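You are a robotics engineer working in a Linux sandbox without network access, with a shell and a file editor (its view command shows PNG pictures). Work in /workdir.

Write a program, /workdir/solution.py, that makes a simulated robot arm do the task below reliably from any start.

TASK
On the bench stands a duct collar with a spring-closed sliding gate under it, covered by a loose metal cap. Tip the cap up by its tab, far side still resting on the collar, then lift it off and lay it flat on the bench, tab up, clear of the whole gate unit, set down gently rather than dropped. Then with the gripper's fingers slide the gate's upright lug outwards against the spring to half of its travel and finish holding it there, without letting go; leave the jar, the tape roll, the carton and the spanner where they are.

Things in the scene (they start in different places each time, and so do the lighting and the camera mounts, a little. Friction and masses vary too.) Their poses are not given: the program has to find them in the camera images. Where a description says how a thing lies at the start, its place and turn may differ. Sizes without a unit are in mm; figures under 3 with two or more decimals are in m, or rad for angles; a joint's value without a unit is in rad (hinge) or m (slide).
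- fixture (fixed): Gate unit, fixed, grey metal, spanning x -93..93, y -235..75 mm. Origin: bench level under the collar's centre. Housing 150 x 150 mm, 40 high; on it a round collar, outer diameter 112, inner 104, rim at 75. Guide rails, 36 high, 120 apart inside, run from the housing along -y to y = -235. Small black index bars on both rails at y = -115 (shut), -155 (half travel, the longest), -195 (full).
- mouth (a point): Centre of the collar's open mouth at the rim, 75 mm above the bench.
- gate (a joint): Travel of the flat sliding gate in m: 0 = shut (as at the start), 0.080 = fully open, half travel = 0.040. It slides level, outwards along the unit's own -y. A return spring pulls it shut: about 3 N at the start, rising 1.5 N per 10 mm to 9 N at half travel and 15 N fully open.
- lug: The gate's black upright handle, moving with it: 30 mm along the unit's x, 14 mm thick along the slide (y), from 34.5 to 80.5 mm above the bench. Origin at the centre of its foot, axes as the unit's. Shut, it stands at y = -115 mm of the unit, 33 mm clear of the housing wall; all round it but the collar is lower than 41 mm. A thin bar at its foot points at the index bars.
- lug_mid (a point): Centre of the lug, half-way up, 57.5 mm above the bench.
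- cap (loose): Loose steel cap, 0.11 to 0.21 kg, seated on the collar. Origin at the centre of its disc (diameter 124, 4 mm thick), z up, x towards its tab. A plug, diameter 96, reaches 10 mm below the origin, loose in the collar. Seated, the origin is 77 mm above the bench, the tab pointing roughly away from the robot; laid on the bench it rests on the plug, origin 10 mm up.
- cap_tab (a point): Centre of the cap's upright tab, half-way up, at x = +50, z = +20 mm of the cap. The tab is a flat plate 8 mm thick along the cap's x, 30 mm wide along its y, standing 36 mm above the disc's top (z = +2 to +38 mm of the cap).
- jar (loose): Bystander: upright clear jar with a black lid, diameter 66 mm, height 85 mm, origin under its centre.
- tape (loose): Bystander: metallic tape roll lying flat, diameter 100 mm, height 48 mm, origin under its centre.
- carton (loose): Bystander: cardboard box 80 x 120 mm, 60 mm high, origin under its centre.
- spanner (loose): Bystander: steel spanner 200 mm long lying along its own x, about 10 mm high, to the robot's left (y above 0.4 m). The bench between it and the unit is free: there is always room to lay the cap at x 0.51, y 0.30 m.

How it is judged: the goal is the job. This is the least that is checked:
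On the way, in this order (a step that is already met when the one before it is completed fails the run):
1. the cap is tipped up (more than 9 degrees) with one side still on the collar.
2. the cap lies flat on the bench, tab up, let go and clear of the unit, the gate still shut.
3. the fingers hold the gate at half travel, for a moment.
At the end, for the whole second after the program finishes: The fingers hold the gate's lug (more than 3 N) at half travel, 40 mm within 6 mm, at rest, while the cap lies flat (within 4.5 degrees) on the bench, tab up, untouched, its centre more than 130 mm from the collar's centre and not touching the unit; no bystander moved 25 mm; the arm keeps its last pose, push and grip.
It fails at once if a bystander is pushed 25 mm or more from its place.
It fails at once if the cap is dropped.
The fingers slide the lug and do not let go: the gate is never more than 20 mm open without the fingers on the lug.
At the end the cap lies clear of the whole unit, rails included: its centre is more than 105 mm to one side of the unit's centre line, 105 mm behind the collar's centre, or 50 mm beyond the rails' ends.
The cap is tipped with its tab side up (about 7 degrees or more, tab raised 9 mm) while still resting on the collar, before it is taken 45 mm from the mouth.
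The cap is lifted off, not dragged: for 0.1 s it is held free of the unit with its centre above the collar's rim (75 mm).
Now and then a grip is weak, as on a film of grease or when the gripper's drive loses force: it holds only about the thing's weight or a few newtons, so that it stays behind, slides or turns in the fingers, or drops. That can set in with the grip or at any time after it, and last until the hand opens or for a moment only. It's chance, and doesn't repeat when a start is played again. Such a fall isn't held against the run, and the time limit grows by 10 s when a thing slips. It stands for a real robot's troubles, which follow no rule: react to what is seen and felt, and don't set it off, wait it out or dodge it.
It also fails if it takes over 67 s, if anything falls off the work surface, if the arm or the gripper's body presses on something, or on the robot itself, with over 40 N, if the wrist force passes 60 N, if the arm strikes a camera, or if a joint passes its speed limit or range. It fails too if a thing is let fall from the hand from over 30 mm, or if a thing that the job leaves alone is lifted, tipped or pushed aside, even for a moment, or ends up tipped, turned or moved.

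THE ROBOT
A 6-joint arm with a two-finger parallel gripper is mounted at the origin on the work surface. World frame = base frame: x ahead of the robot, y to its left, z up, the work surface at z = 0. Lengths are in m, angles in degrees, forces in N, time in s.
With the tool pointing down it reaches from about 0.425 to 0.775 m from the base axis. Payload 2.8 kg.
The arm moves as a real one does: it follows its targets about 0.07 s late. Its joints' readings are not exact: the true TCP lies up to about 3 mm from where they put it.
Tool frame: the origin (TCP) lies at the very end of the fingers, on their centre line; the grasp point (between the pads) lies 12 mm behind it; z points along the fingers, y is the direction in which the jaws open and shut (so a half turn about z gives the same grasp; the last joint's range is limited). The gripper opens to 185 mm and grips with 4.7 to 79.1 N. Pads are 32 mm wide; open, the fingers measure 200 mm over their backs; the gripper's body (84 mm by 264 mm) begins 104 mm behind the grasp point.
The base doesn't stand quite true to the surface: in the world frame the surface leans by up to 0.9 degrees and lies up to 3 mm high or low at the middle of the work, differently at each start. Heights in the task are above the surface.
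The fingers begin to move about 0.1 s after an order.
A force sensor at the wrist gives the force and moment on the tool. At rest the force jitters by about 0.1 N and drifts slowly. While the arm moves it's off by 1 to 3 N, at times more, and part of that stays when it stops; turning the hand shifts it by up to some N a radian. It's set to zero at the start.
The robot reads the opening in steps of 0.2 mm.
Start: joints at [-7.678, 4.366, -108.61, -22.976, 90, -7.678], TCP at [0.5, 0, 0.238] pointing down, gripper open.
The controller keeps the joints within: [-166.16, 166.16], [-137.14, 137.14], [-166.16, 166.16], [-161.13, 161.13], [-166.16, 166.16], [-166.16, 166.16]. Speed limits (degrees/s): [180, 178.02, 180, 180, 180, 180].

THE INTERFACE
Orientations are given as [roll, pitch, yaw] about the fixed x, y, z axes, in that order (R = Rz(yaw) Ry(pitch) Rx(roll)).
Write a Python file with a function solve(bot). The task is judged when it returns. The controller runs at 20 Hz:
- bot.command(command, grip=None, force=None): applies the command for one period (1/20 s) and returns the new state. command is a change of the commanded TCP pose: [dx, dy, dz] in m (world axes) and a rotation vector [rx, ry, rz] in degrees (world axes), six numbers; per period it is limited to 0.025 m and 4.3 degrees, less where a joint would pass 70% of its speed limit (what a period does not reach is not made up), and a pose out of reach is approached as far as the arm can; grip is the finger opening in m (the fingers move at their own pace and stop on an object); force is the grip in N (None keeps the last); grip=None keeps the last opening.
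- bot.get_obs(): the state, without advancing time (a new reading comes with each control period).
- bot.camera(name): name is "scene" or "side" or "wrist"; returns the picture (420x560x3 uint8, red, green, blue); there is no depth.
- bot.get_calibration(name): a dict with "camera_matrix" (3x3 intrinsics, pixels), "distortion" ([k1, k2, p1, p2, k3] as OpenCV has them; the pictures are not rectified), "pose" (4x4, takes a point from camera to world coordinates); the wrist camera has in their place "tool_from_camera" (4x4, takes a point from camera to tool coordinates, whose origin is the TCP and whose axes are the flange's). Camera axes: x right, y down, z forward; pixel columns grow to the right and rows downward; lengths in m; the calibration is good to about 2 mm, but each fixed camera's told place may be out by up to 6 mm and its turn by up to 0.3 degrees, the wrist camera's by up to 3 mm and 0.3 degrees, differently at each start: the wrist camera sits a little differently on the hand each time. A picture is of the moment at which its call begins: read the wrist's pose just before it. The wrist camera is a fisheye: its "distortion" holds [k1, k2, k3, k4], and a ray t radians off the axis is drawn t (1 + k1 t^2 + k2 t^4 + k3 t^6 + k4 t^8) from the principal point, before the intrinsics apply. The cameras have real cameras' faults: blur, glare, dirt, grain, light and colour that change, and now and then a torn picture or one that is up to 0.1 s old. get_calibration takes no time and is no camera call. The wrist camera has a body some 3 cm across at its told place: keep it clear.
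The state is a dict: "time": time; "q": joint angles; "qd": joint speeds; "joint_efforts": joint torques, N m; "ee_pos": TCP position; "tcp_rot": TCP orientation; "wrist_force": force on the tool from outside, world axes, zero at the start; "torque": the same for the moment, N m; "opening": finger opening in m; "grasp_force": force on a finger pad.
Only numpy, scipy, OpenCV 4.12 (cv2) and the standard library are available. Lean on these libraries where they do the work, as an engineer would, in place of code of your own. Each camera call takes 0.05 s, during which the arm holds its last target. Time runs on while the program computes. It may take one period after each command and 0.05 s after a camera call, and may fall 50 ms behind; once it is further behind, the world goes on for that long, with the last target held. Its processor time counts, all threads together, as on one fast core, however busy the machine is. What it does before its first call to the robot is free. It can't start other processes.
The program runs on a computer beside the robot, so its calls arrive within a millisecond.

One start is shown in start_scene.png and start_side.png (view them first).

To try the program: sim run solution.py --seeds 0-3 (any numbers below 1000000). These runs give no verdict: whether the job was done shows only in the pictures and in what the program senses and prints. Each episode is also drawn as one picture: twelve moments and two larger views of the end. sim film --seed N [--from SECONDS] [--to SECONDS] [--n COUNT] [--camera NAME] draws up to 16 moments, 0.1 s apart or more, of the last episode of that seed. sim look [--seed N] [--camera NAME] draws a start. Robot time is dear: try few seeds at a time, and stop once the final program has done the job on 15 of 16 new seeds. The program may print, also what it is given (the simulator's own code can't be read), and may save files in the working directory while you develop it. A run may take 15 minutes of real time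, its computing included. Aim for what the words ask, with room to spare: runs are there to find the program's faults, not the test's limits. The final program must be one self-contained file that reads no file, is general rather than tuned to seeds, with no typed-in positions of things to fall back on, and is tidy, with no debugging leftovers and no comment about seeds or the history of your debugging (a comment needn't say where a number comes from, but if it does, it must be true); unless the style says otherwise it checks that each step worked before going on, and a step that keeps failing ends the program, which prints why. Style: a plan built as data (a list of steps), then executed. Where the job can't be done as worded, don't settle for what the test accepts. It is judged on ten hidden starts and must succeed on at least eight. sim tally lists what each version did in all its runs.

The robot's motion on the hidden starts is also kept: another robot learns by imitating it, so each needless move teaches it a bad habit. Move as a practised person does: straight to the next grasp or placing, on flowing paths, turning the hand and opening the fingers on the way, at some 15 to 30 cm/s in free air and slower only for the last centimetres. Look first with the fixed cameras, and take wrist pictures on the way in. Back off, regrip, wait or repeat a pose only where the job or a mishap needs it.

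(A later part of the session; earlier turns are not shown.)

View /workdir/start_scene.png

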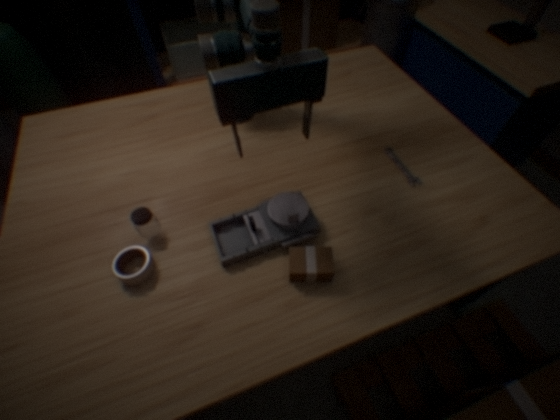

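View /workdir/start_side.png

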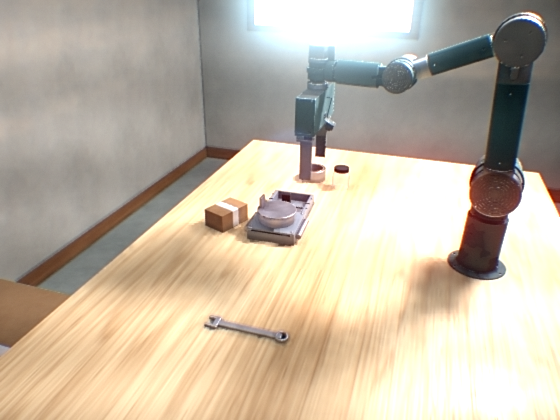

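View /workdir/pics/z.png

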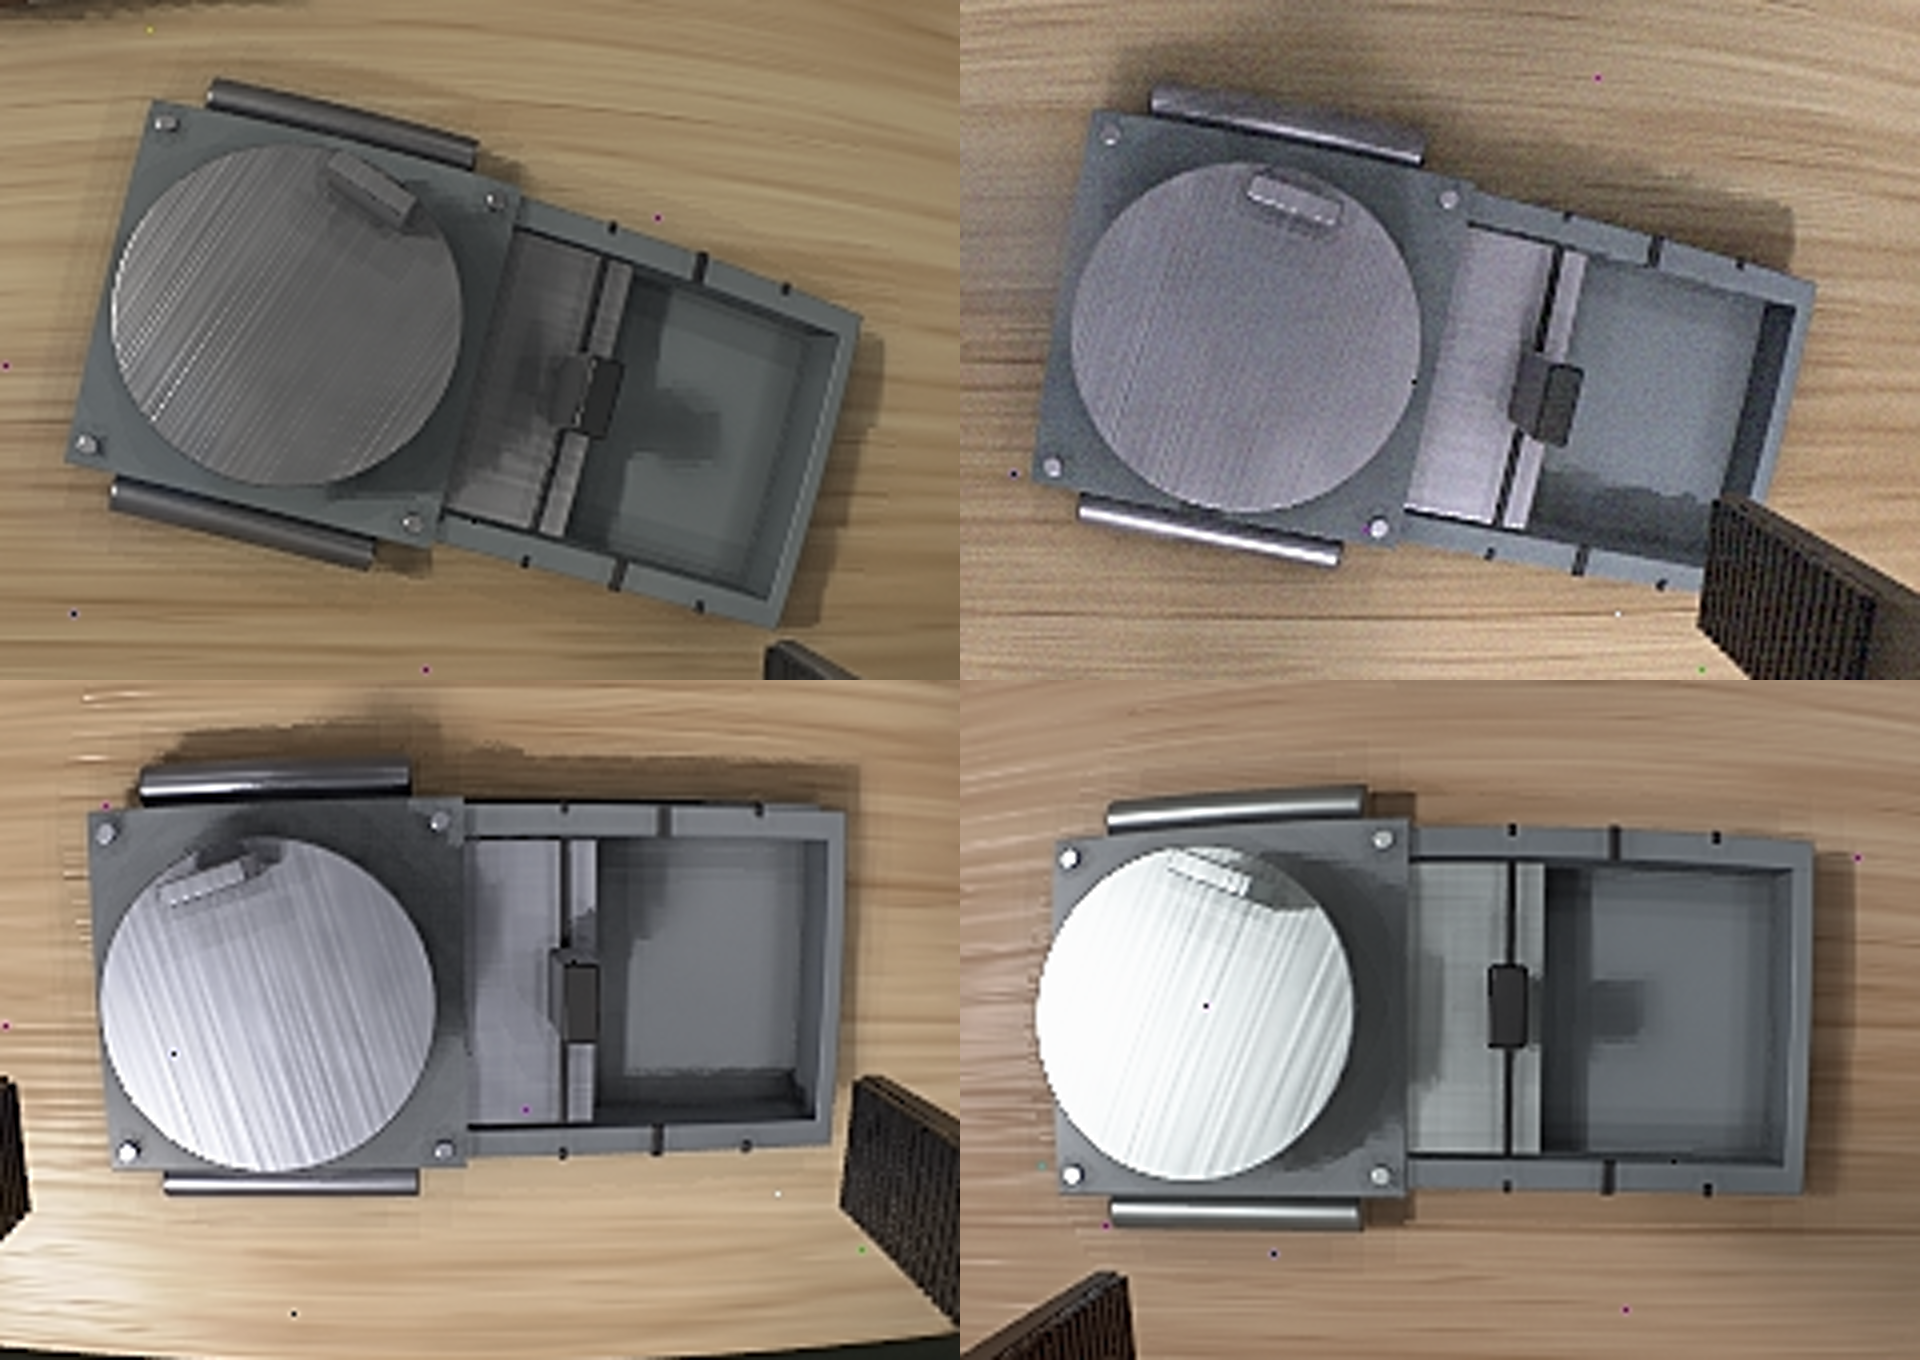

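```bash
cd /workdir; for s in $(seq 14 41); do p=$(sim look --seed $s --camera wrist | cut -d' ' -f2); mv $p data/look_${s}_wrist.png; done
python3 -c "
import cv2,numpy as np
im=[cv2.resize(cv2.imread(f'data/look_{s}_wrist.png')[:330],None,fx=.8,fy=.8,interpolation=cv2.INTER_AREA) for s in range(14,42)]
cv2.imwrite('pics/m.png',np.vstack([np.hstack(im[i:i+4]) for i in range(0,28,4)]))
o=[]
for s in (2,6,8,10,11,13):
    im=cv2.imread(f'data/look_{s}_wrist.png')
    o.append(cv2.resize(np.hstack([im[225:320,70:200],im[225:320,370:500]]),None,fx=3.5,fy=3.5,interpolation=cv2.INTER_CUBIC))
z=np.vstack([np.hstack(o[i:i+2]) for i in (0,2,4)])
cv2.imwrite('pics/z.png',(255*(z/255.)**.6).astype('uint8'))
"
```

View /workdir/pics/m.png

View /workdir/pics/z.png

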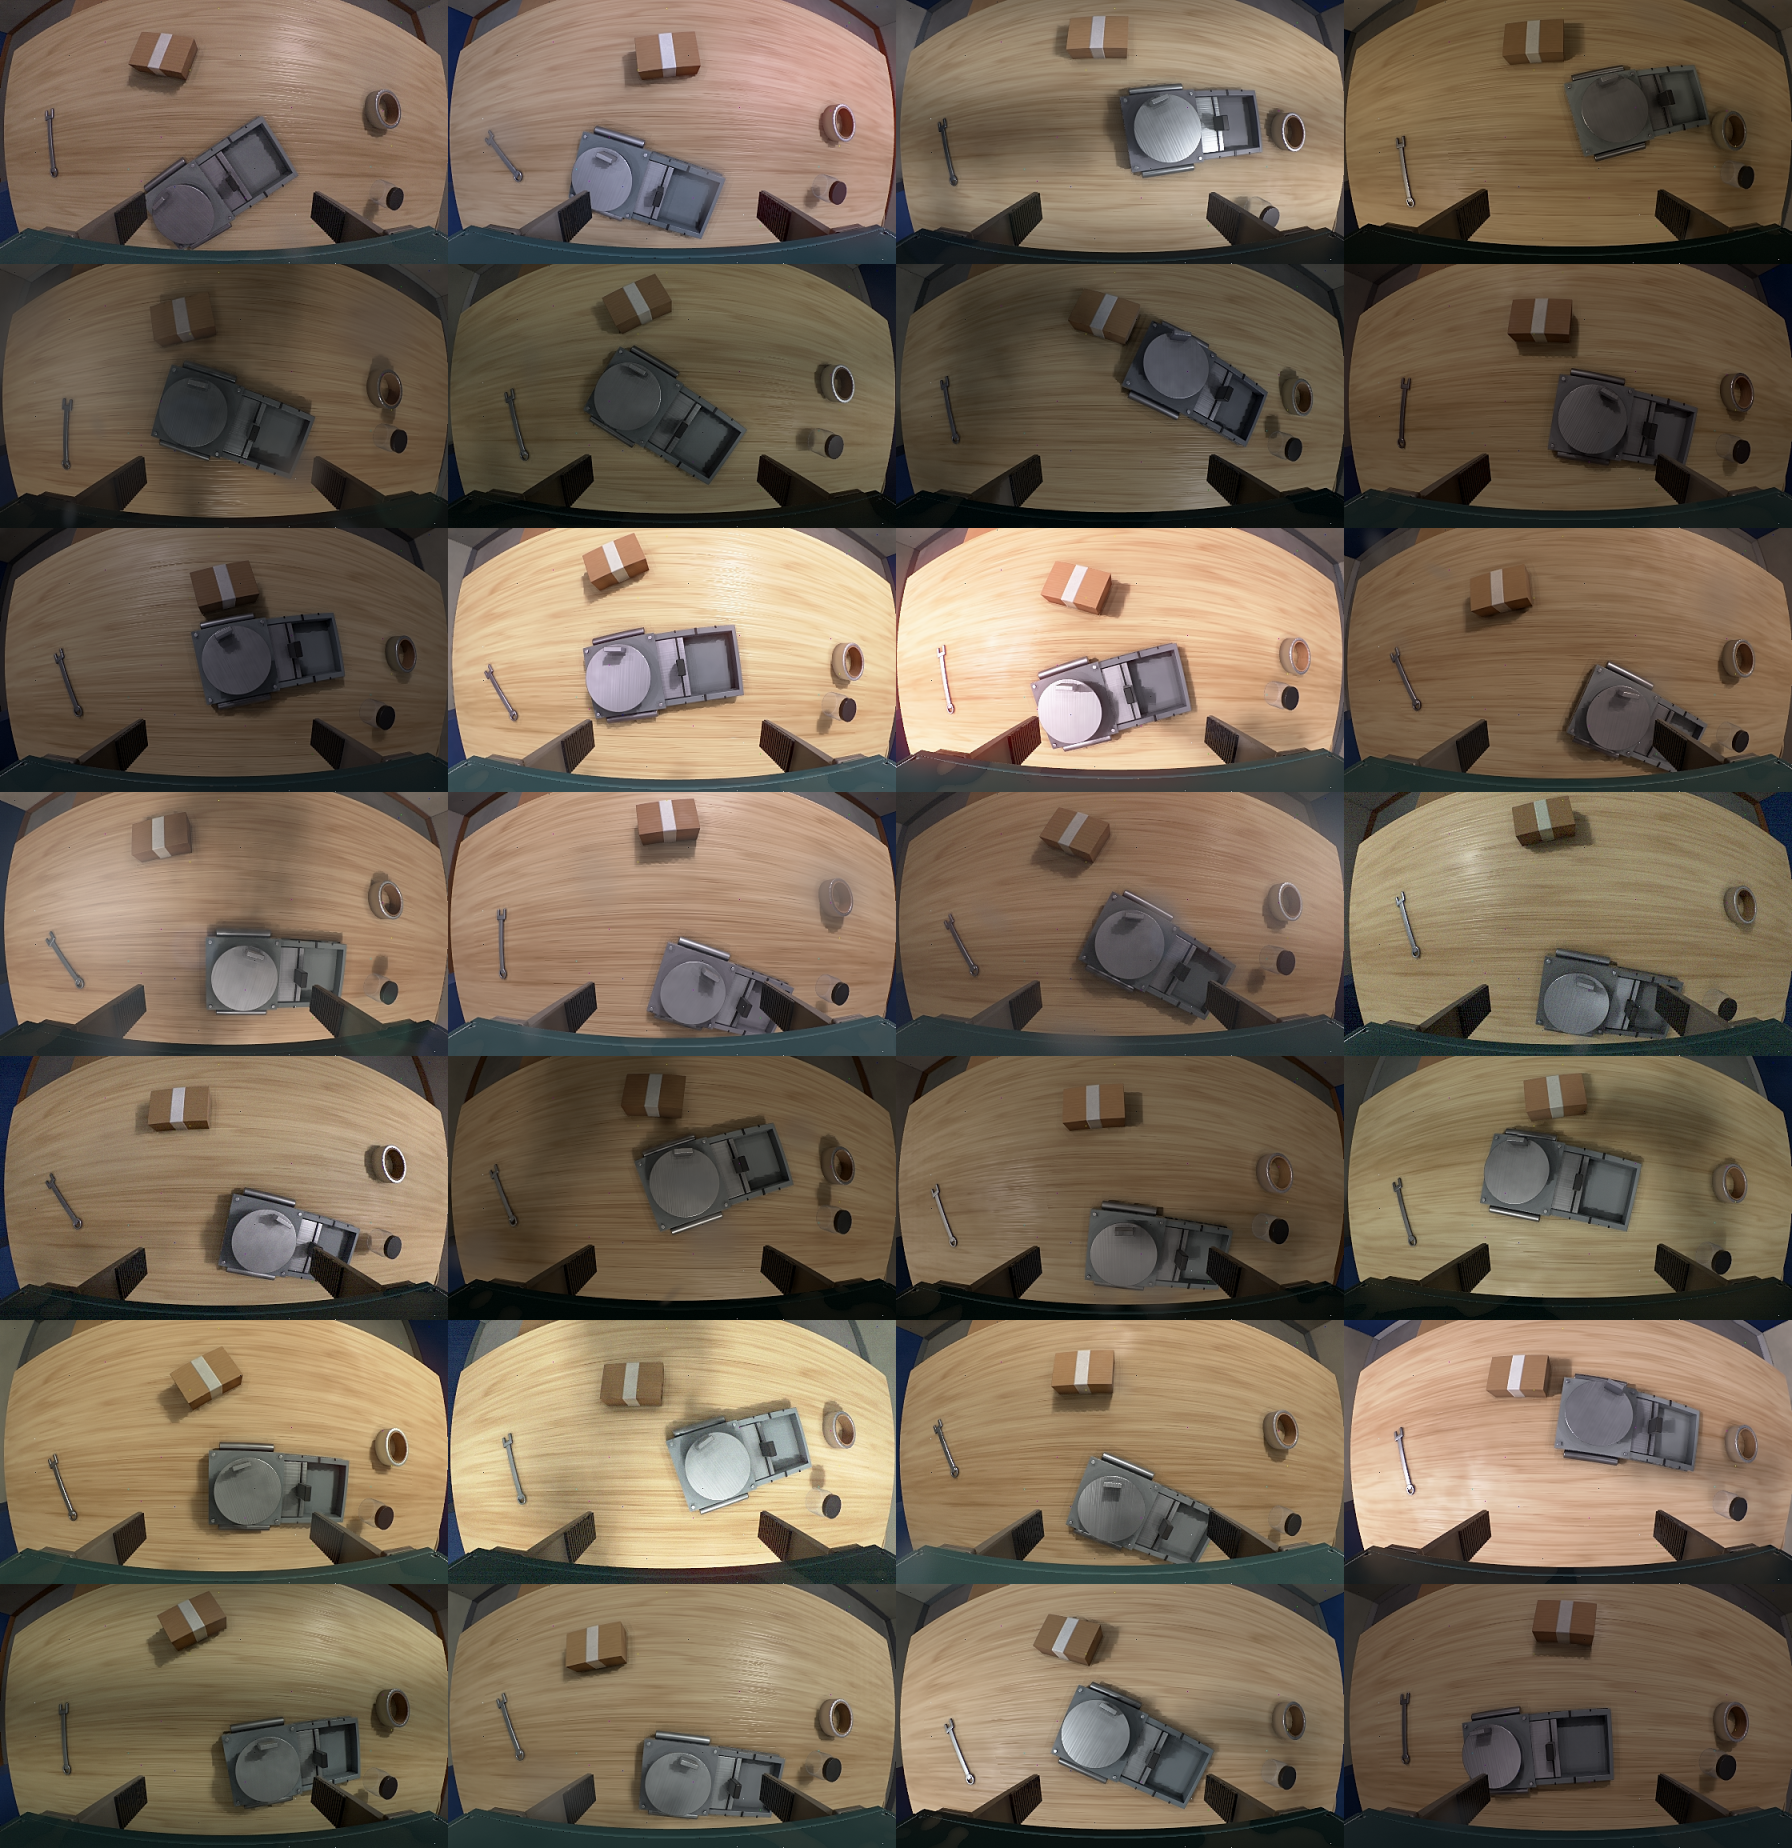

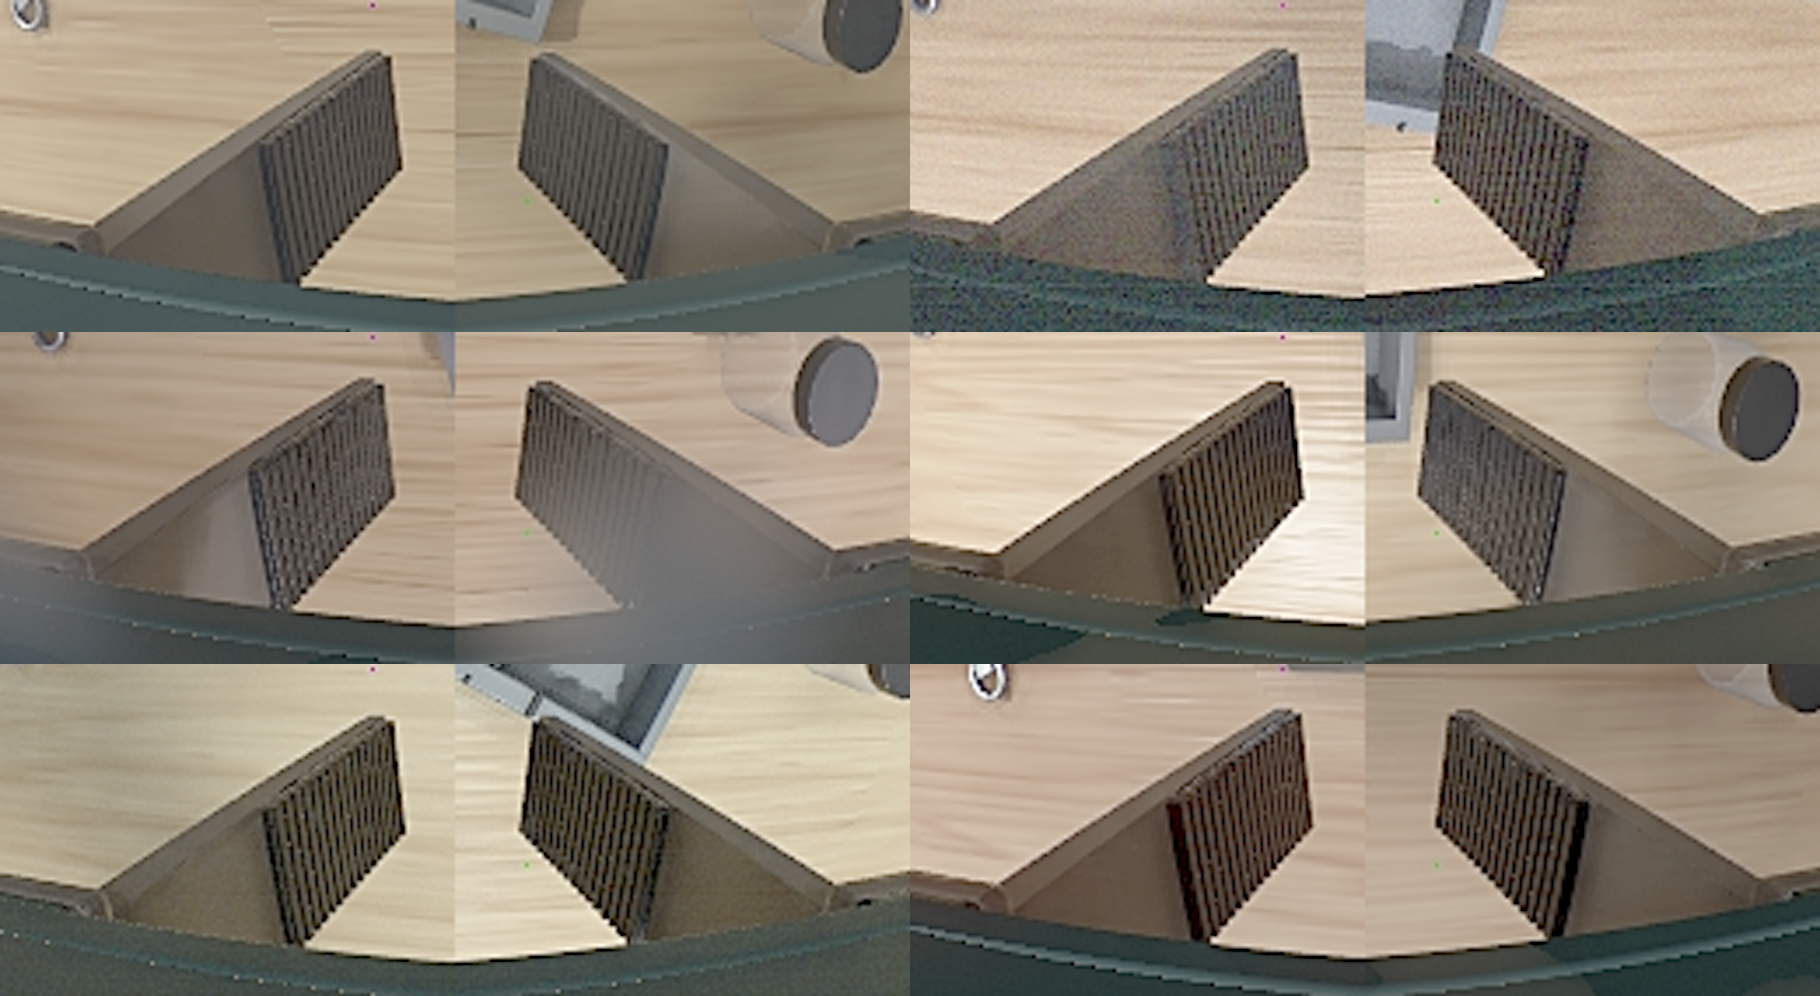

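```bash
cd /workdir; cat > dev/t1.py <<'E'
import cv2,numpy as np,pickle,glob
d=pickle.load(open(sorted(glob.glob('data/s_*'))[0],'rb'))
c=d['wrist'][0]
T=np.linalg.inv(c['tool_from_camera'])
def pr(P):
    P=np.array(P,float)/1000@T[:3,:3].T+T[:3,3]
    return cv2.fisheye.projectPoints(P[None],np.zeros(3),np.zeros(3),c['camera_matrix'],c['distortion'])[0][0]
im=np.median([cv2.imread(f'data/look_{s}_wrist.png') for s in range(2,42)],axis=0)
z=cv2.resize((255*(im/255)**.6).astype('uint8'),None,fx=6,fy=6,interpolation=cv2.INTER_CUBIC)
for s in (1,-1):
  for x,y,col in ((16,92.3,(0,0,255)),(-16,92.3,(0,255,0)),(16,100,(255,0,0))):
    for p in pr([[x,s*y,-zz] for zz in range(0,120,10)]): cv2.circle(z,tuple(((p+.5)*6).astype(int)),2,col,-1)
for p in pr([[42,y,-116] for y in range(-130,131,10)]): cv2.circle(z,tuple(((p+.5)*6).astype(int)),2,(0,255,255),-1)
cv2.imwrite('pics/z.png',np.hstack([z[1350:1950,420:1260],z[1350:1950,2220:3060]]))
E
python3 dev/t1.py
```

View /workdir/pics/z.png

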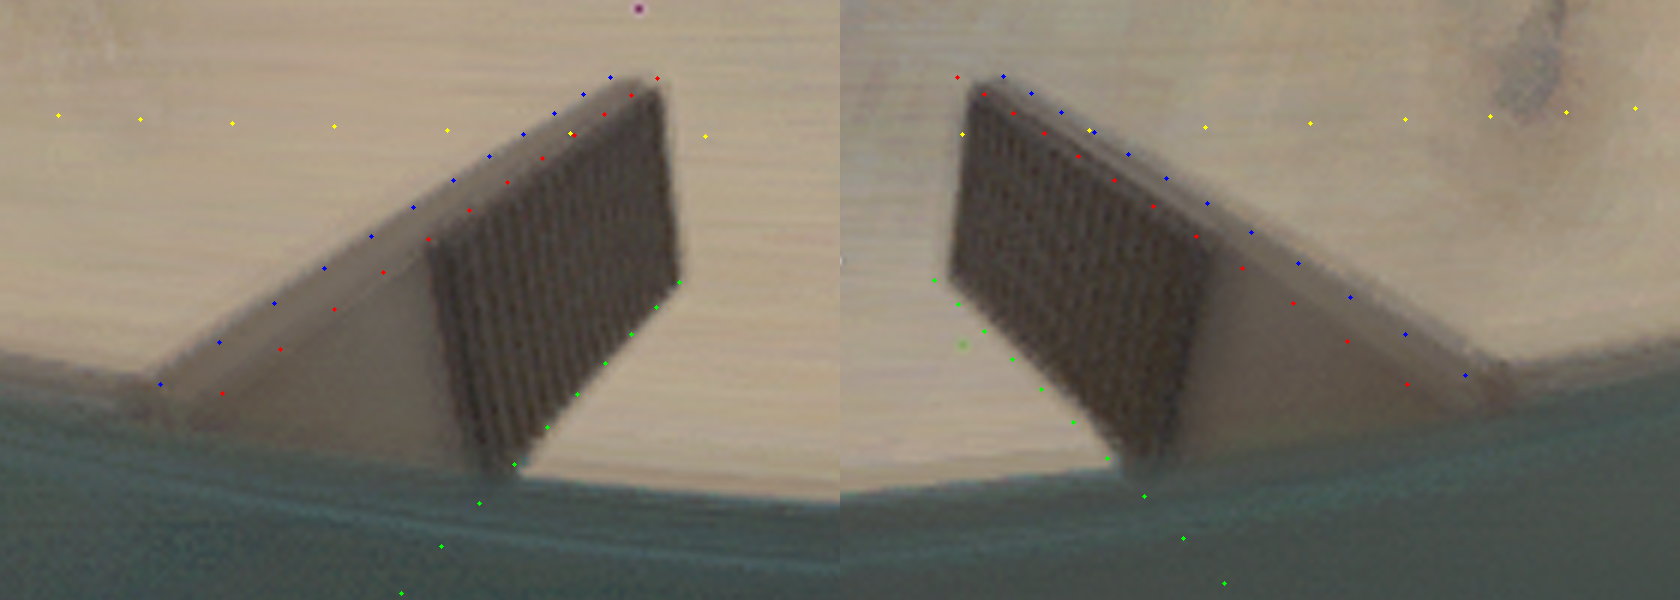

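```bash
cd /workdir; cat > dev/vis.py <<'E'
import cv2
import numpy as np
from scipy.spatial.transform import Rotation

MM = 1e-3

def pose(xyz=(0, 0, 0), rpy=(0, 0, 0)):
    T = np.eye(4)
    T[:3, :3] = Rotation.from_euler("xyz", rpy, degrees=True).as_matrix()
    T[:3, 3] = xyz
    return T
def twist(v):
    T = np.eye(4)
    T[:3, :3] = cv2.Rodrigues(np.asarray(v[3:], float))[0]
    T[:3, 3] = v[:3]
    return T
def apply(T, points):
    return np.asarray(points) @ T[:3, :3].T + T[:3, 3]
def heading(T):
    return np.degrees(np.arctan2(T[1, 0], T[0, 0]))
inv=np.linalg.inv

def lines(segments, step=4):
    rows = []
    for a, b in np.array(segments, float):
        length = np.linalg.norm(b - a)
        n = max(2, round(length / step))
        rows += [[*(a + (b - a) * (i + 0.5) / n) * MM, *(b - a) / length] for i in range(n)]
    return np.array(rows)
def rectangle(x0, x1, y0, y1, z):
    c = [(x0, y0, z), (x1, y0, z), (x1, y1, z), (x0, y1, z)]
    return list(zip(c, c[1:] + c[:1]))
def circle(r, z, n=72):
    a = np.linspace(0, 2 * np.pi, n, endpoint=False)
    c, s = np.cos(a), np.sin(a)
    return np.c_[r * MM * c, r * MM * s, np.full(n, z * MM), -s, c, 0 * a]

class View:
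    def __init__(self, rgb, calib, camera, hand=None, opening=0):
        self.rgb=rgb
        self.K, self.D = np.array(calib["camera_matrix"]), np.array(calib["distortion"])
        self.fisheye = "tool_from_camera" in calib
        self.camera, self.hand, self.opening = camera, hand, opening
        log = np.log(cv2.GaussianBlur(rgb.astype(np.float32), (0, 0), 0.8) + 12)
        self.layers = cv2.transform(log, np.float32([[.3, .5, .2], [1, 0, -1]]))
    def project(self, points):
        p = apply(inv(self.camera), points).reshape(1, -1, 3)
        model = cv2.fisheye if self.fisheye else cv2
        uv = model.projectPoints(p, np.zeros(3), np.zeros(3), self.K, self.D)[0]
        return uv.reshape(*np.shape(points)[:-1], 2)
    def sample(self, uv):
        return cv2.remap(self.layers, uv.astype(np.float32), None, cv2.INTER_LINEAR, borderMode=cv2.BORDER_REPLICATE)
E
cat > dev/t2.py <<'E'
import sys; sys.path.insert(0,'dev')
from vis import *
import pickle,glob,time
from scipy.optimize import minimize
d=pickle.load(open(sorted(glob.glob('data/s_*'))[0],'rb'))
c=d['wrist'][0]; H=pose(d['obs']['ee_pos'],d['obs']['tcp_rot'])
outs=[]
for s,g in ((13,(.585,.083,0)),(10,(.55,.05,0))):
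    v=View(cv2.imread(f'data/look_{s}_wrist.png')[...,::-1].copy(),c,H@c['tool_from_camera'])
    E=lines(rectangle(-75,75,-75,75,40)[1:]+[((-60,-80,36),(-60,-220,36)),((60,-80,36),(60,-220,36)),((-70,-235,36),(70,-235,36))]+rectangle(-15,15,-122,-108,80.5))
    def sc(p):
        T=pose(p[:3]/1000,(0,0,p[3]))
        P=apply(T,E[:,:3]);a=v.project(P);b=v.project(P+E[:,3:]@T[:3,:3].T*1e-3)
        n=(b-a)[:,::-1]*[1,-1];n/=np.linalg.norm(n,axis=1)[:,None]
        S=v.sample(np.stack([a+n*.8,a-n*.8]));return -np.sqrt(np.linalg.norm(S[0]-S[1],axis=1)).mean()
    best=min(([x,y,0,0] for x in np.arange(500,640,3.) for y in np.arange(0,130,3.)),key=lambda p:sc(np.array(p)))
    r=minimize(sc,best,method='Nelder-Mead',options=dict(initial_simplex=np.vstack([best,best+np.eye(4)*2]))); print(r.x,r.fun)
    T=pose(r.x[:3]/1000,(0,0,r.x[3]))
    Y,X=np.meshgrid(np.arange(90,-250,-.2),np.arange(105,-105,-.2))
    t=time.time();uv=v.project(apply(T,np.dstack([X,Y,0*X+36])*MM));print((time.time()-t)/X.size)
    o=cv2.remap(v.rgb,uv.astype('f4'),None,cv2.INTER_CUBIC)[...,::-1].copy()
    for y in range(80,-250,-10):
        cv2.line(o,((90-y)*5,0),((90-y)*5,15),(0,0,255)); cv2.putText(o,str(y),((90-y)*5-15,30),0,.4,(0,0,255))
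        for x in range(-100,101,10): cv2.circle(o,((90-y)*5,(105-x)*5),1,(0,255,255),-1)
    outs.append(o)
cv2.imwrite('pics/z.png',np.vstack(outs))
E
python3 dev/t2.py
```

View /workdir/pics/z.png

```text
[571.92562427 123.79534495   1.28998452  -0.94141588] -0.5695307850837708
3.460011896299047e-07
[ 5.01972405e+02  6.24488352e+01  2.24487240e+00 -2.66603225e-01] -0.50531005859375
1.3350785947313495e-07
```

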